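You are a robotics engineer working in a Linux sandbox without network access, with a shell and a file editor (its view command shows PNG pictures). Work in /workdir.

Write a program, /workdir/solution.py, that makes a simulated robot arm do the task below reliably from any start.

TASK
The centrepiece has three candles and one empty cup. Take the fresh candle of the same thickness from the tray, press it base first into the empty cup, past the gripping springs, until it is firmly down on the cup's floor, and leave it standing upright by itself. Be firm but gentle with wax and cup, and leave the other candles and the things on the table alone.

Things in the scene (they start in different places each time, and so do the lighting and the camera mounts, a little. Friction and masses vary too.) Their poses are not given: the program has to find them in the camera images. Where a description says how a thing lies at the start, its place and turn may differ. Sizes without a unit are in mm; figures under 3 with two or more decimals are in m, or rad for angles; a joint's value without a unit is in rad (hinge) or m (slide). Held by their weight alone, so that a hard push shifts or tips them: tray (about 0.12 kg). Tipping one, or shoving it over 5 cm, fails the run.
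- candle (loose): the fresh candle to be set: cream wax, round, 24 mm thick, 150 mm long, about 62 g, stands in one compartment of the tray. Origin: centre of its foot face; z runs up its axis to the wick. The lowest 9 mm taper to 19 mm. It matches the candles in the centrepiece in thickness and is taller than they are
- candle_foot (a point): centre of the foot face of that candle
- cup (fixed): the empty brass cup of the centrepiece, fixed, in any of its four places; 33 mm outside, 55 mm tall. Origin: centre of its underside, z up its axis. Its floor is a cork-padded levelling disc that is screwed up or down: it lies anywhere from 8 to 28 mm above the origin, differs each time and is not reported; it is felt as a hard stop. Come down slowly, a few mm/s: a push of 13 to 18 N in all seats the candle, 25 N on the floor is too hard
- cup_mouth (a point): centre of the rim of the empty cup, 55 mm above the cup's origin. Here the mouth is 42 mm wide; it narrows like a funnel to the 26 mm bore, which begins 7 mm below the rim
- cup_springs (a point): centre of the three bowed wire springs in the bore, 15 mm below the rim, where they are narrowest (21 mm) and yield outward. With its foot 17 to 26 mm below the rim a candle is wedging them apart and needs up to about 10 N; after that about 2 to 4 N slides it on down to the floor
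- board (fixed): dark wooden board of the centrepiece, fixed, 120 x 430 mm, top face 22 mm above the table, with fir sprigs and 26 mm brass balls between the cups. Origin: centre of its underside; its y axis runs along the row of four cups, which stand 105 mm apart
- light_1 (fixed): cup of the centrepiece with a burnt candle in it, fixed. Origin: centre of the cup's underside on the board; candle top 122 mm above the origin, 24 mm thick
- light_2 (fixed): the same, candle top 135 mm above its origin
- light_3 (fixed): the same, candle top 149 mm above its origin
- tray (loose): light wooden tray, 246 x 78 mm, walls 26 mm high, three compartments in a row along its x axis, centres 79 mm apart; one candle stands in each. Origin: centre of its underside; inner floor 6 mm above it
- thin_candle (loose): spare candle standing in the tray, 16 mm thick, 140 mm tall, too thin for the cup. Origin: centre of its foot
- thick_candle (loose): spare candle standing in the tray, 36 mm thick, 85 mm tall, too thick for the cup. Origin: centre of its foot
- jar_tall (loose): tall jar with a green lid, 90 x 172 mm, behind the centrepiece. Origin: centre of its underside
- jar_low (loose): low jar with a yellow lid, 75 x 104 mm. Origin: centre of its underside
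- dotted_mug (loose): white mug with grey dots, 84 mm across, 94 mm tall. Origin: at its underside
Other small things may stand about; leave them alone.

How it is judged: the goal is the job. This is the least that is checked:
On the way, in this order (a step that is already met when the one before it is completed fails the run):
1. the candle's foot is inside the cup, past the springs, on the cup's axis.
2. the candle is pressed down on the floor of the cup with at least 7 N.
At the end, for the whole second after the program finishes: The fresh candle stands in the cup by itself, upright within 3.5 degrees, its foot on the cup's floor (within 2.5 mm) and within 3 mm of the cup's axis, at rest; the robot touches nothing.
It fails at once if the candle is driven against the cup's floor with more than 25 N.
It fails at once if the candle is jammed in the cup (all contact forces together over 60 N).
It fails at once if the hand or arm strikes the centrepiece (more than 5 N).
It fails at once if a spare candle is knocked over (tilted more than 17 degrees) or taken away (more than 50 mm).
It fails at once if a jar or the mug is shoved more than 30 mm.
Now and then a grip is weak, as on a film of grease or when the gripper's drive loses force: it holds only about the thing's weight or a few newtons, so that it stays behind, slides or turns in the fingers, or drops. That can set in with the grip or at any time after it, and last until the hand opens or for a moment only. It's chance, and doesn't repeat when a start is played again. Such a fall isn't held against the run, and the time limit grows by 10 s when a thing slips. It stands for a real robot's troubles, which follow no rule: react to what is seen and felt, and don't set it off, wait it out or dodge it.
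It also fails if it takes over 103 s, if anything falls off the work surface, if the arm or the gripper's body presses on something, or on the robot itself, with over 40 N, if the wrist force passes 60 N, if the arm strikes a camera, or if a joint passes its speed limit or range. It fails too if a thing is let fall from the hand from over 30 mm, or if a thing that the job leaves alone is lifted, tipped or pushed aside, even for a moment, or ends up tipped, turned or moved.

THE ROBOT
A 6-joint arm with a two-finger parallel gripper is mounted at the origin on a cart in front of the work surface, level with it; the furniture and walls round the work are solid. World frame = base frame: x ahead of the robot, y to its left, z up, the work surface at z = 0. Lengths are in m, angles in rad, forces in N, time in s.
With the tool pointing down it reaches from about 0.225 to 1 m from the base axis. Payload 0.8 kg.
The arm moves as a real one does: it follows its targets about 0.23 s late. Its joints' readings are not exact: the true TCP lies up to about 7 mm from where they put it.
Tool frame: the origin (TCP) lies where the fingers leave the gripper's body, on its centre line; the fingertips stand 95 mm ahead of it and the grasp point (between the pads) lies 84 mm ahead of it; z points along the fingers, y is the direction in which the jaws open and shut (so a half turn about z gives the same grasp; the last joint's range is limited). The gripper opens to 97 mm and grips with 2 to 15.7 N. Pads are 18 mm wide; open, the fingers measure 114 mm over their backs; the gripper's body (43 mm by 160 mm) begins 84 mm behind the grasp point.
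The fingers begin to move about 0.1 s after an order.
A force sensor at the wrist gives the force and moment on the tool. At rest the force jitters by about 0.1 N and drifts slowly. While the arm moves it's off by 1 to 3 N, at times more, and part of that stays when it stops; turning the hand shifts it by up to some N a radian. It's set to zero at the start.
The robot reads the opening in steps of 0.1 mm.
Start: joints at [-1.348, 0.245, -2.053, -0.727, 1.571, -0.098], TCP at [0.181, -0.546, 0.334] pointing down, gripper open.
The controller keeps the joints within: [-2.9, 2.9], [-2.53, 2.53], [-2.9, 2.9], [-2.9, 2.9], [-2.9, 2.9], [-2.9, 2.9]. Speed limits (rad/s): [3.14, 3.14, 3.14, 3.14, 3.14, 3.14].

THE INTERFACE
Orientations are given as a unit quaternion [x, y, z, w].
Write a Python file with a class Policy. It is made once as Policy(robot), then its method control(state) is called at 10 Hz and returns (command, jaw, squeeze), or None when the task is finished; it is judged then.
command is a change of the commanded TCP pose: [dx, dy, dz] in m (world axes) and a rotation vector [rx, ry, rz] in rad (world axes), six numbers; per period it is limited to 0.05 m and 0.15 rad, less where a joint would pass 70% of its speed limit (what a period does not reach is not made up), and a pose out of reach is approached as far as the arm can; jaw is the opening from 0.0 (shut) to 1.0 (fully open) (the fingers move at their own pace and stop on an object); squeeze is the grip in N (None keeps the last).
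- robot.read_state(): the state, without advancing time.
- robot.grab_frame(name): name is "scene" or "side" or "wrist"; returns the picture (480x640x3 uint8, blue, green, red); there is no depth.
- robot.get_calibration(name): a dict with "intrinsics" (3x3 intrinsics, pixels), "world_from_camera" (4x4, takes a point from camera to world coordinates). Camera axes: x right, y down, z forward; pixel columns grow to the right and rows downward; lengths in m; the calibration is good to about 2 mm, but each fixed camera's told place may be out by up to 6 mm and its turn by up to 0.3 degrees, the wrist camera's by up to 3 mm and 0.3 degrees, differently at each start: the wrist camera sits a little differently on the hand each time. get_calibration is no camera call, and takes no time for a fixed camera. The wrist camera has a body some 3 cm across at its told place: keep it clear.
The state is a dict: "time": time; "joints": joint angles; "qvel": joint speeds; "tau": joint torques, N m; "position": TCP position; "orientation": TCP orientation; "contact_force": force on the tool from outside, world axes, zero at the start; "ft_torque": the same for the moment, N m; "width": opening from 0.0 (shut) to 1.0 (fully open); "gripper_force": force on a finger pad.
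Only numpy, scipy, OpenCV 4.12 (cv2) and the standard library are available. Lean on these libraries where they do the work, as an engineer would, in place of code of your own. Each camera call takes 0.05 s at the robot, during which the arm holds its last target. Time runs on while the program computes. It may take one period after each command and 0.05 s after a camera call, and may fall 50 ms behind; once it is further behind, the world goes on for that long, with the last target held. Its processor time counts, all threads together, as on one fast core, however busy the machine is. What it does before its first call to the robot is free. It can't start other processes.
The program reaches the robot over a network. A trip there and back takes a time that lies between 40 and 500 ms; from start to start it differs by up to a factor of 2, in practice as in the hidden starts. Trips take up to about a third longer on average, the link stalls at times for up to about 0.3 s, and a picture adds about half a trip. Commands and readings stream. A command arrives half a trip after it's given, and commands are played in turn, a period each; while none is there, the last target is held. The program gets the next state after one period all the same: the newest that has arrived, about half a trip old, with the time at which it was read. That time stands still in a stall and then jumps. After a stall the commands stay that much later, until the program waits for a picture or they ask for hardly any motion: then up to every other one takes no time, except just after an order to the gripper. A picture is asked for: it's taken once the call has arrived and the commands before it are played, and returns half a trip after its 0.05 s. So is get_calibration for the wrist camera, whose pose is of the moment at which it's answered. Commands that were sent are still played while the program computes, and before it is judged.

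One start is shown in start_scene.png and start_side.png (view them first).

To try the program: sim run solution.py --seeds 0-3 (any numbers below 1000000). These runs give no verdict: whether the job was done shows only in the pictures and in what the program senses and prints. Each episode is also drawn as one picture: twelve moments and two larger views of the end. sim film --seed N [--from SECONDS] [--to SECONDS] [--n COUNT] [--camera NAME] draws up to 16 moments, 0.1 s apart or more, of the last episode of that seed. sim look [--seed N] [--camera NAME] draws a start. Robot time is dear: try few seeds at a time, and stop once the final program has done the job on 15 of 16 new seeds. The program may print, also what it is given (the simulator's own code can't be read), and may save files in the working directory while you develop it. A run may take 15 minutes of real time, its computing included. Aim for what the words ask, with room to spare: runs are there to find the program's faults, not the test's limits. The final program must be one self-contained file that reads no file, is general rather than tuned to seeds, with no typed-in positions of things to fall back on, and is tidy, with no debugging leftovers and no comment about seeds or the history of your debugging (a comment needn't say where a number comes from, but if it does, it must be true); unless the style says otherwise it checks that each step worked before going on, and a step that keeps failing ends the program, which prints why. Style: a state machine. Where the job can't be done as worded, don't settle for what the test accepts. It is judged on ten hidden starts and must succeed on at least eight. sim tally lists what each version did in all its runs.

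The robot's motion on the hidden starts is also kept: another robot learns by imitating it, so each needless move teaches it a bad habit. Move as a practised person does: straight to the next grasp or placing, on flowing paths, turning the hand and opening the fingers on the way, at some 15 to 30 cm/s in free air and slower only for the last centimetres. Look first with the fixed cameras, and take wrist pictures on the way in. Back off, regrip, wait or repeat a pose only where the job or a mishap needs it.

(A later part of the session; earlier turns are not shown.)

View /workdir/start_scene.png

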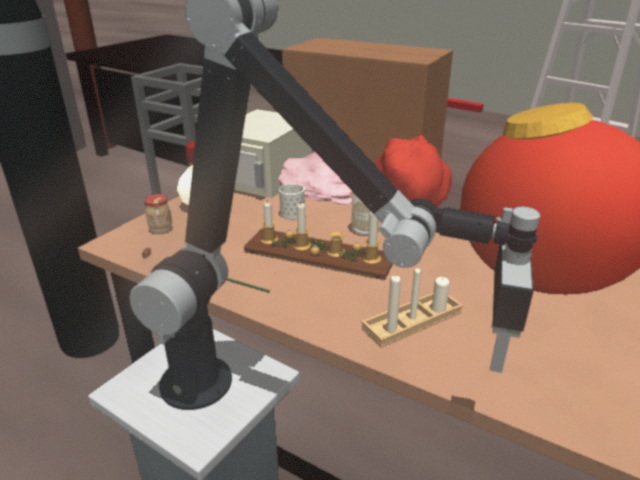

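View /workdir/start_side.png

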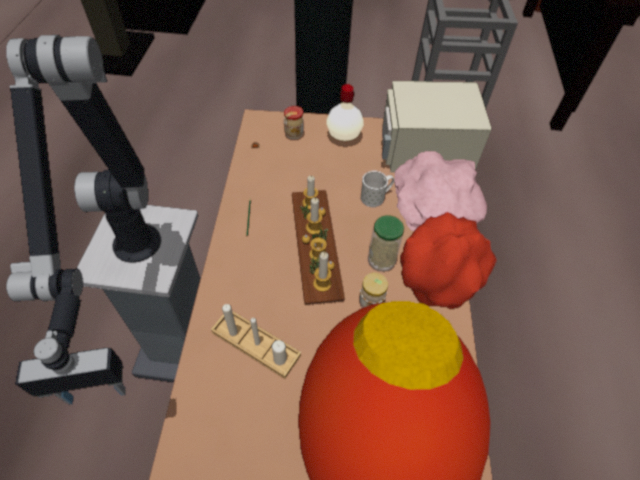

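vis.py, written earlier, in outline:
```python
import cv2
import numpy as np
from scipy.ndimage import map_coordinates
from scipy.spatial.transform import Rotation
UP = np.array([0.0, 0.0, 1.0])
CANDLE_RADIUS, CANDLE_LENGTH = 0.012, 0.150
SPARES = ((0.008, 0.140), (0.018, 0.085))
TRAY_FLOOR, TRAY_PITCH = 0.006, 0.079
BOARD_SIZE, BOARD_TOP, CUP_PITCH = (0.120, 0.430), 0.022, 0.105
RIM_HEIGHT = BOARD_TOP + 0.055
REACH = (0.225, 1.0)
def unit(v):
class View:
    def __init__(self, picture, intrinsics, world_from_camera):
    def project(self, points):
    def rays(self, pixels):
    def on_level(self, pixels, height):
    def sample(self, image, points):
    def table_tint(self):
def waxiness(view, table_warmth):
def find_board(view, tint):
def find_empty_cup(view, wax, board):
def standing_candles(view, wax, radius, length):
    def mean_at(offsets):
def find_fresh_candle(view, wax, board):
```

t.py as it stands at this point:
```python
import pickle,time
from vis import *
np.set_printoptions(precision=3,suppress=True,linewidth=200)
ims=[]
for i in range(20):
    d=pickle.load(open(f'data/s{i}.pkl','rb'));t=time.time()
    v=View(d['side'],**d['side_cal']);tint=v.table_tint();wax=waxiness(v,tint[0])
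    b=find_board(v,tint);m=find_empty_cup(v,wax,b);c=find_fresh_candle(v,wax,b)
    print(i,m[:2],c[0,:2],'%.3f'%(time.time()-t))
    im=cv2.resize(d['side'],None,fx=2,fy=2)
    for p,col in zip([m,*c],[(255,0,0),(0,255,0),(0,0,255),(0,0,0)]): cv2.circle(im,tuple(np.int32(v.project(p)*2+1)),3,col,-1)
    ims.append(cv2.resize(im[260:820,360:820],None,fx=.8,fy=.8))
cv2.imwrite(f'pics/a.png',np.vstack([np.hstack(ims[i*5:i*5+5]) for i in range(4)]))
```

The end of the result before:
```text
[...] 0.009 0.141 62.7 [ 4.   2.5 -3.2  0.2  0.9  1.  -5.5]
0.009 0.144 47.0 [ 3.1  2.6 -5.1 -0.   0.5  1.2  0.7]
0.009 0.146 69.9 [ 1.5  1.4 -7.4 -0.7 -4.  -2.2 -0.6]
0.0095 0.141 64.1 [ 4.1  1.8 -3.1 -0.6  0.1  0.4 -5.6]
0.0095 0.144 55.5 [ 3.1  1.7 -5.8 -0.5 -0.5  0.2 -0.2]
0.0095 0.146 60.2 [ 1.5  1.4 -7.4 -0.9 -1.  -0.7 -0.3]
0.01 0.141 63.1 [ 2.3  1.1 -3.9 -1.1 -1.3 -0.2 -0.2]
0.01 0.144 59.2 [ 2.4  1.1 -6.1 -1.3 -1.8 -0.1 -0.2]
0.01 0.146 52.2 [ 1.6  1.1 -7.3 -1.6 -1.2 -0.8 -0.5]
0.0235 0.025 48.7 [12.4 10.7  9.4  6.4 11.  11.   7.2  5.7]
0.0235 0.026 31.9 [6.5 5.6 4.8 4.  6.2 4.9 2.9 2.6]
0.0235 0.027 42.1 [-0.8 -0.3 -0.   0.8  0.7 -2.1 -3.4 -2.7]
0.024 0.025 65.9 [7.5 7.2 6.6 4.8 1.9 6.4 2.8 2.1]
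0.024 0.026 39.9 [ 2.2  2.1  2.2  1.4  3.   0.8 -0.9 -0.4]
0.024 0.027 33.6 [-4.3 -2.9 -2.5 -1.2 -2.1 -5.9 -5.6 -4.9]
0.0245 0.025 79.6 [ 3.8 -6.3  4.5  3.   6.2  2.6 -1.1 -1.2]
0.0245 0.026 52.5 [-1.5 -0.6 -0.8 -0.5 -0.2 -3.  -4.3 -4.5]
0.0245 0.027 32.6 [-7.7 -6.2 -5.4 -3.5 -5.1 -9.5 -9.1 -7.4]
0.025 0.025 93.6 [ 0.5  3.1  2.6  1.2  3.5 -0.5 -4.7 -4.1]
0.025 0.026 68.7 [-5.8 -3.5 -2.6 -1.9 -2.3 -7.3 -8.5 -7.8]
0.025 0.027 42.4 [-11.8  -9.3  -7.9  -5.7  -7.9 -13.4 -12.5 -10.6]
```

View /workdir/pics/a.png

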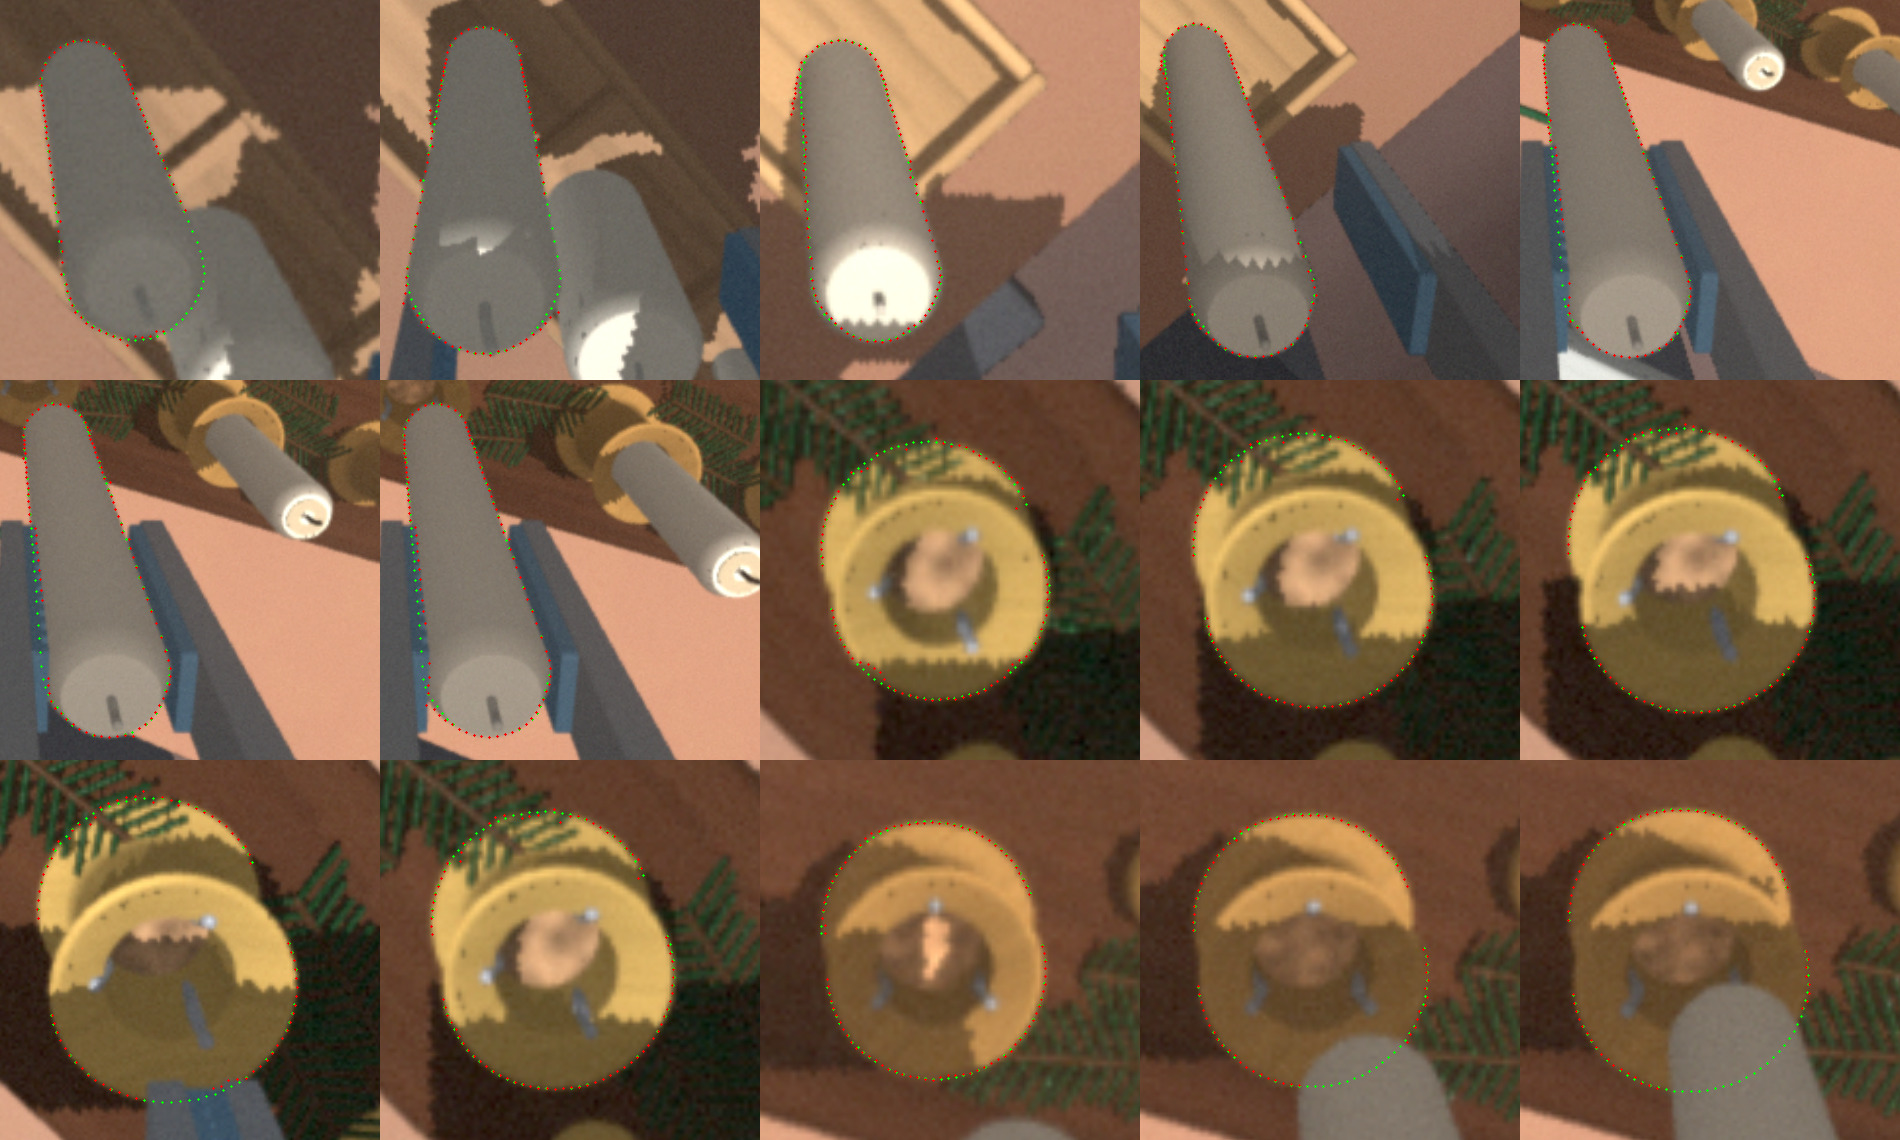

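```bash
cd /workdir; mkdir -p looks; time (for s in $(seq 100 199); do sim look --seed $s --camera side >/dev/null; mv pics/look_$s.png looks/; done)
cat > t.py <<'E'
import pickle,time,io,contextlib
from vis import *
np.set_printoptions(precision=3,suppress=True,linewidth=200)
D=[pickle.load(open(f'data/s{i}.pkl','rb'))['side_cal'] for i in range(20)]
T=np.mean([d['world_from_camera'] for d in D],0);T[:3,:3]=Rotation.from_matrix(T[:3,:3]).as_matrix()
res=[]
for i in range(100,200):
    im=cv2.imread(f'looks/look_{i}.png')
    f=io.StringIO()
    with contextlib.redirect_stdout(f):
        v=View(im,D[0]['intrinsics'],T);tint=v.table_tint();wax=waxiness(v,tint[0])
        b=find_board(v,tint);m=c=None
        if b: m=find_empty_cup(v,wax,b);c=find_fresh_candle(v,wax,b)
    d=0 if m is None or c is None else np.linalg.norm(c[0,:2]-[.79,-.5])
    if d:
        for p,col in zip([m,*c],[(255,0,0),(0,255,0),(0,0,255),(0,0,0)]): cv2.circle(im,tuple(np.int32(v.project(p)+.5)),2,col,-1)
    cv2.putText(im,str(i),(185,145),0,.5,(255,255,255))
    res.append((d,i,f.getvalue(),c,cv2.resize(im[130:410,180:410],None,fx=1.6,fy=1.6)))
res.sort(key=lambda r:r[0])
for r in res[:20]: print(r[:3],None if r[3] is None else r[3][0])
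C=np.array([r[3].mean(0) for r in res if r[0]]);print(C.min(0),C.max(0))
ims=[r[4] for r in res]
cv2.imwrite(f'pics/a.png',np.vstack([np.hstack(ims[i*5:i*5+5]) for i in range(4)]))
E
python3 t.py
```

View /workdir/pics/a.png

```text
mv: cannot stat 'pics/look_100.png': No such file or directory
mv: cannot stat 'pics/look_101.png': No such file or directory
mv: cannot stat 'pics/look_102.png': No such file or directory
mv: cannot stat 'pics/look_103.png': No such file or directory
mv: cannot stat 'pics/look_104.png': No such file or directory
mv: cannot stat 'pics/look_105.png': No such file or directory
mv: cannot stat 'pics/look_106.png': No such file or directory
mv: cannot stat 'pics/look_107.png': No such file or directory
mv: cannot stat 'pics/look_108.png': No such file or directory
mv: cannot stat 'pics/look_109.png': No such file or directory
mv: cannot stat 'pics/look_110.png': No such file or directory
mv: cannot stat 'pics/look_111.png': No such file or directory
mv: cannot stat 'pics/look_112.png': No such file or directory
mv: cannot stat 'pics/look_113.png': No such file or directory
mv: cannot stat 'pics/look_114.png': No such file or directory
mv: cannot stat 'pics/look_115.png': No such file or directory
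mv: cannot stat 'pics/look_116.png': No such file or directory
mv: cannot stat 'pics/look_117.png': No such file or directory
mv: cannot stat 'pics/look_118.png': No such file or directory
mv: cannot stat 'pics/look_119.png': No such file or directory
mv: cannot stat 'pics/look_120.png': No such file or directory
mv: cannot stat 'pics/look_121.png': No such file or directory
mv: cannot stat 'pics/look_122.png': No such file or directory
mv: cannot stat 'pics/look_123.png': No such file or directory
mv: cannot stat 'pics/look_124.png': No such file or directory
mv: cannot stat 'pics/look_125.png': No such file or directory
mv: cannot stat 'pics/look_126.png': No such file or directory
mv: cannot stat 'pics/look_127.png': No such file or directory
mv: cannot stat 'pics/look_128.png': No such file or directory
mv: cannot stat 'pics/look_129.png': No such file or directory
mv: cannot stat 'pics/look_130.png': No such file or directory
mv: cannot stat 'pics/look_131.png': No such file or directory
mv: cannot stat 'pics/look_132.png': No such file or directory
mv: cannot stat 'pics/look_133.png': No such file or directory
mv: cannot stat 'pics/look_134.png': No such file or directory
mv: cannot stat 'pics/look_135.png': No such file or directory
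mv: cannot stat 'pics/look_136.png': No such file or directory
mv: cannot stat 'pics/look_137.png': No such file or directory
mv: cannot stat 'pics/look_138.png': No such file or directory
mv: cannot stat 'pics/look_139.png': No such file or directory
mv: cannot stat 'pics/look_140.png': No such file or directory
mv: cannot stat 'pics/look_141.png': No such file or directory
mv: cannot stat 'pics/look_142.png': No such file or directory
mv: cannot stat 'pics/look_143.png': No such file or directory
mv: cannot stat 'pics/look_144.png': No such file or directory
mv: cannot stat 'pics/look_145.png': No such file or directory
mv: cannot stat 'pics/look_146.png': No such file or directory
mv: cannot stat 'pics/look_147.png': No such file or directory
mv: cannot stat 'pics/look_148.png': No such file or directory
mv: cannot stat 'pics/look_149.png': No such file or directory
mv: cannot stat 'pics/look_150.png': No such file or directory
mv: cannot stat 'pics/look_151.png': No such file or directory
mv: cannot stat 'pics/look_152.png': No such file or directory
mv: cannot stat 'pics/look_153.png': No such file or directory
mv: cannot stat 'pics/look_154.png': No such file or directory
mv: cannot stat 'pics/look_155.png': No such file or directory
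mv: cannot stat 'pics/look_156.png': No such file or directory
mv: cannot stat 'pics/look_157.png': No such file or directory
mv: cannot stat 'pics/look_158.png': No such file or directory
mv: cannot stat 'pics/look_159.png': No such file or directory
mv: cannot stat 'pics/look_160.png': No such file or directory
mv: cannot stat 'pics/look_161.png': No such file or directory
mv: cannot stat 'pics/look_162.png': No such file or directory
mv: cannot stat 'pics/look_163.png': No such file or directory
mv: cannot stat 'pics/look_164.png': No such file or directory
mv: cannot stat 'pics/look_165.png': No such file or directory
mv: cannot stat 'pics/look_166.png': No such file or directory
mv: cannot stat 'pics/look_167.png': No such file or directory
mv: cannot stat 'pics/look_168.png': No such file or directory
mv: cannot stat 'pics/look_169.png': No such file or directory
mv: cannot stat 'pics/look_170.png': No such file or directory
mv: cannot stat 'pics/look_171.png': No such file or directory
mv: cannot stat 'pics/look_172.png': No such file or directory
mv: cannot stat 'pics/look_173.png': No such file or directory
mv: cannot stat 'pics/look_174.png': No such file or directory
mv: cannot stat 'pics/look_175.png': No such file or directory
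mv: cannot stat 'pics/look_176.png': No such file or directory
mv: cannot stat 'pics/look_177.png': No such file or directory
mv: cannot stat 'pics/look_178.png': No such file or directory
mv: cannot stat 'pics/look_179.png': No such file or directory
mv: cannot stat 'pics/look_180.png': No such file or directory
mv: cannot stat 'pics/look_181.png': No such file or directory
mv: cannot stat 'pics/look_182.png': No such file or directory
mv: cannot stat 'pics/look_183.png': No such file or directory
mv: cannot stat 'pics/look_184.png': No such file or directory
mv: cannot stat 'pics/look_185.png': No such file or directory
mv: cannot stat 'pics/look_186.png': No such file or directory
mv: cannot stat 'pics/look_187.png': No such file or directory
mv: cannot stat 'pics/look_188.png': No such file or directory
mv: cannot stat 'pics/look_189.png': No such file or directory
mv: cannot stat 'pics/look_190.png': No such file or directory
mv: cannot stat 'pics/look_191.png': No such file or directory
mv: cannot stat 'pics/look_192.png': No such file or directory
mv: cannot stat 'pics/look_193.png': No such file or directory
mv: cannot stat 'pics/look_194.png': No such file or directory
mv: cannot stat 'pics/look_195.png': No such file or directory
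mv: cannot stat 'pics/look_196.png': No such file or directory
mv: cannot stat 'pics/look_197.png': No such file or directory
mv: cannot stat 'pics/look_198.png': No such file or directory
mv: cannot stat 'pics/look_199.png': No such file or directory

real	2m42.107s
user	0m2.108s
sys	0m0.484s
[ WARN:0@0.172] global loadsave.cpp:275 findDecoder imread_('looks/look_100.png'): can't open/read file: check file path/integrity
Traceback (most recent call last):
  File "/workdir/t.py", line 11, in <module>
    v=View(im,D[0]['intrinsics'],T);tint=v.table_tint();wax=waxiness(v,tint[0])
  File "/workdir/vis.py", line 24, in __init__
    self.colour = cv2.GaussianBlur(picture.astype(np.float32), (0, 0), 0.6) + 1.0
                                   ^^^^^^^^^^^^^^
AttributeError: 'NoneType' object has no attribute 'astype'
```

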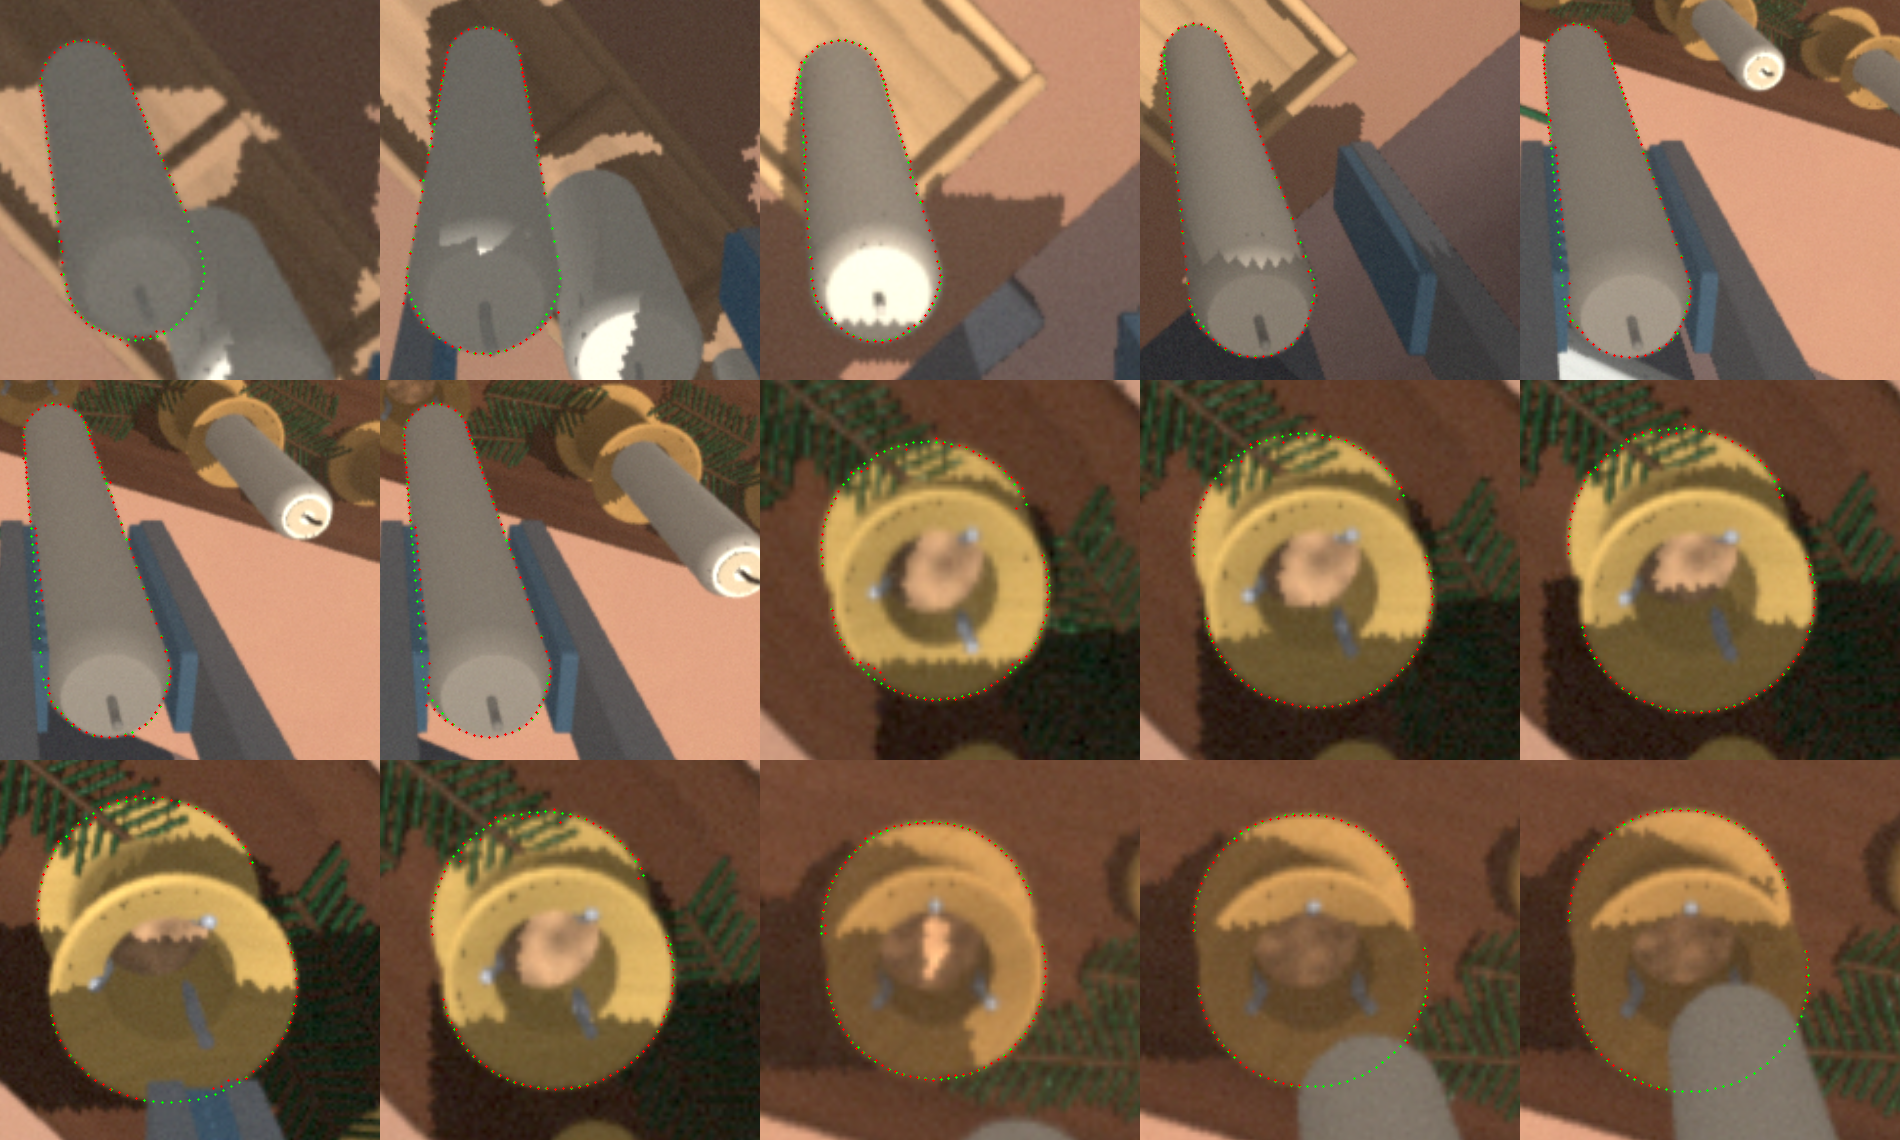

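```bash
cd /workdir; ls pics/look_* | wc -l; s=100; for f in $(ls -v pics/look_* | tail -100); do cp $f looks/look_$s.png; s=$((s+1)); done; python3 t.py
```

View /workdir/pics/a.png

```text
102
(0, 153, 'misfit 0.0103 [0.994 1.    1.    0.048] ') None
(0, 197, 'misfit 0.0122 [0.865 0.89  0.    0.95 ] ') None
(np.float64(0.2858293490402292), 120, 'misfit 0.0228 [0.985 0.989 0.982 0.058] [0.826 0.825 0.86 ] [0.081 0.085 0.166] margin 0.48 ') [ 0.569 -0.319  0.156]
(np.float64(0.2908697501810139), 192, 'misfit 0.0219 [0.96  0.    0.962 0.972] [0.836 0.817 0.845] [0.071 0.083 0.153] margin 0.52 ') [ 0.555 -0.328  0.156]
(np.float64(0.29247300833648093), 196, 'misfit 0.0300 [0.999 0.995 0.    0.998] [0.593 0.829 0.849] [0.075 0.085 0.16 ] margin 0.18 ') [ 0.648 -0.244  0.156]
(np.float64(0.29500151039178046), 123, 'misfit 0.0123 [0.998 1.    1.    0.   ] [0.897 0.878 0.894] [0.074 0.084 0.157] margin 0.64 ') [ 0.578 -0.295  0.156]
(np.float64(0.297080811124383), 119, 'misfit 0.0065 [0.976 0.984 0.086 0.975] [0.824 0.813 0.862] [0.076 0.086 0.162] margin 0.47 ') [ 0.594 -0.277  0.156]
(np.float64(0.30345943053887026), 172, 'misfit 0.0160 [1.    1.    0.    0.998] [0.87  0.875 0.896] [0.068 0.092 0.16 ] margin 0.57 ') [ 0.539 -0.33   0.156]
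(np.float64(0.3042702641425774), 190, 'misfit 0.0124 [0.874 0.892 0.931 0.001] [0.768 0.786 0.827] [0.076 0.087 0.163] margin 0.49 ') [ 0.588 -0.272  0.156]
(np.float64(0.3174154239595257), 132, 'misfit 0.0050 [0. 1. 1. 1.] [0.923 0.921 0.874] [0.068 0.089 0.157] margin 0.63 ') [ 0.532 -0.315  0.156]
(np.float64(0.3234593632650587), 113, 'misfit 0.0210 [0.997 0.981 0.    1.   ] [0.833 0.803 0.838] [0.073 0.074 0.146] margin 0.46 ') [ 0.517 -0.327  0.156]
(np.float64(0.3300085652638098), 198, 'misfit 0.0066 [0.    0.788 0.792 0.83 ] [0.704 0.73  0.79 ] [0.072 0.084 0.155] margin 0.34 ') [ 0.493 -0.357  0.156]
(np.float64(0.3370817702343664), 167, 'misfit 0.0064 [0.001 1.    1.    0.996] [0.868 0.859 0.914] [0.072 0.089 0.161] margin 0.55 ') [ 0.498 -0.331  0.156]
(np.float64(0.34712745375873105), 158, 'misfit 0.0061 [1. 1. 0. 1.] [0.898 0.939 0.901] [0.074 0.09  0.165] margin 0.68 ') [ 0.494 -0.319  0.156]
(np.float64(0.3479815225089526), 107, 'misfit 0.0042 [0.983 0.    0.971 0.977] [0.819 0.807 0.856] [0.075 0.085 0.161] margin 0.46 ') [ 0.529 -0.27   0.156]
(np.float64(0.34815160427002073), 184, 'misfit 0.0079 [0.951 0.943 0.937 0.   ] [0.795 0.746 0.862] [0.07  0.084 0.153] margin 0.52 ') [ 0.512 -0.29   0.156]
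(np.float64(0.3567545756774191), 155, 'misfit 0.0106 [0.    0.998 0.997 0.997] [0.586 0.577 0.776] [0.076 0.078 0.153] margin 0.32 ') [ 0.519 -0.268  0.156]
(np.float64(0.3658163102792777), 148, 'misfit 0.0063 [0.    0.962 0.923 0.932] [0.79  0.774 0.844] [0.073 0.083 0.156] margin 0.44 ') [ 0.551 -0.223  0.156]
(np.float64(0.36663612543897006), 176, 'misfit 0.0116 [0.882 0.888 0.027 0.911] [0.785 0.741 0.848] [0.072 0.085 0.158] margin 0.43 ') [ 0.515 -0.258  0.156]
(np.float64(0.3682249623540811), 127, 'misfit 0.0173 [0.986 1.    1.    0.071] [0.869 0.89  0.601] [0.077 0.078 0.154] margin 0.40 ') [ 0.492 -0.284  0.156]
[ 0.373 -0.375  0.131] [ 0.622 -0.068  0.131]
```

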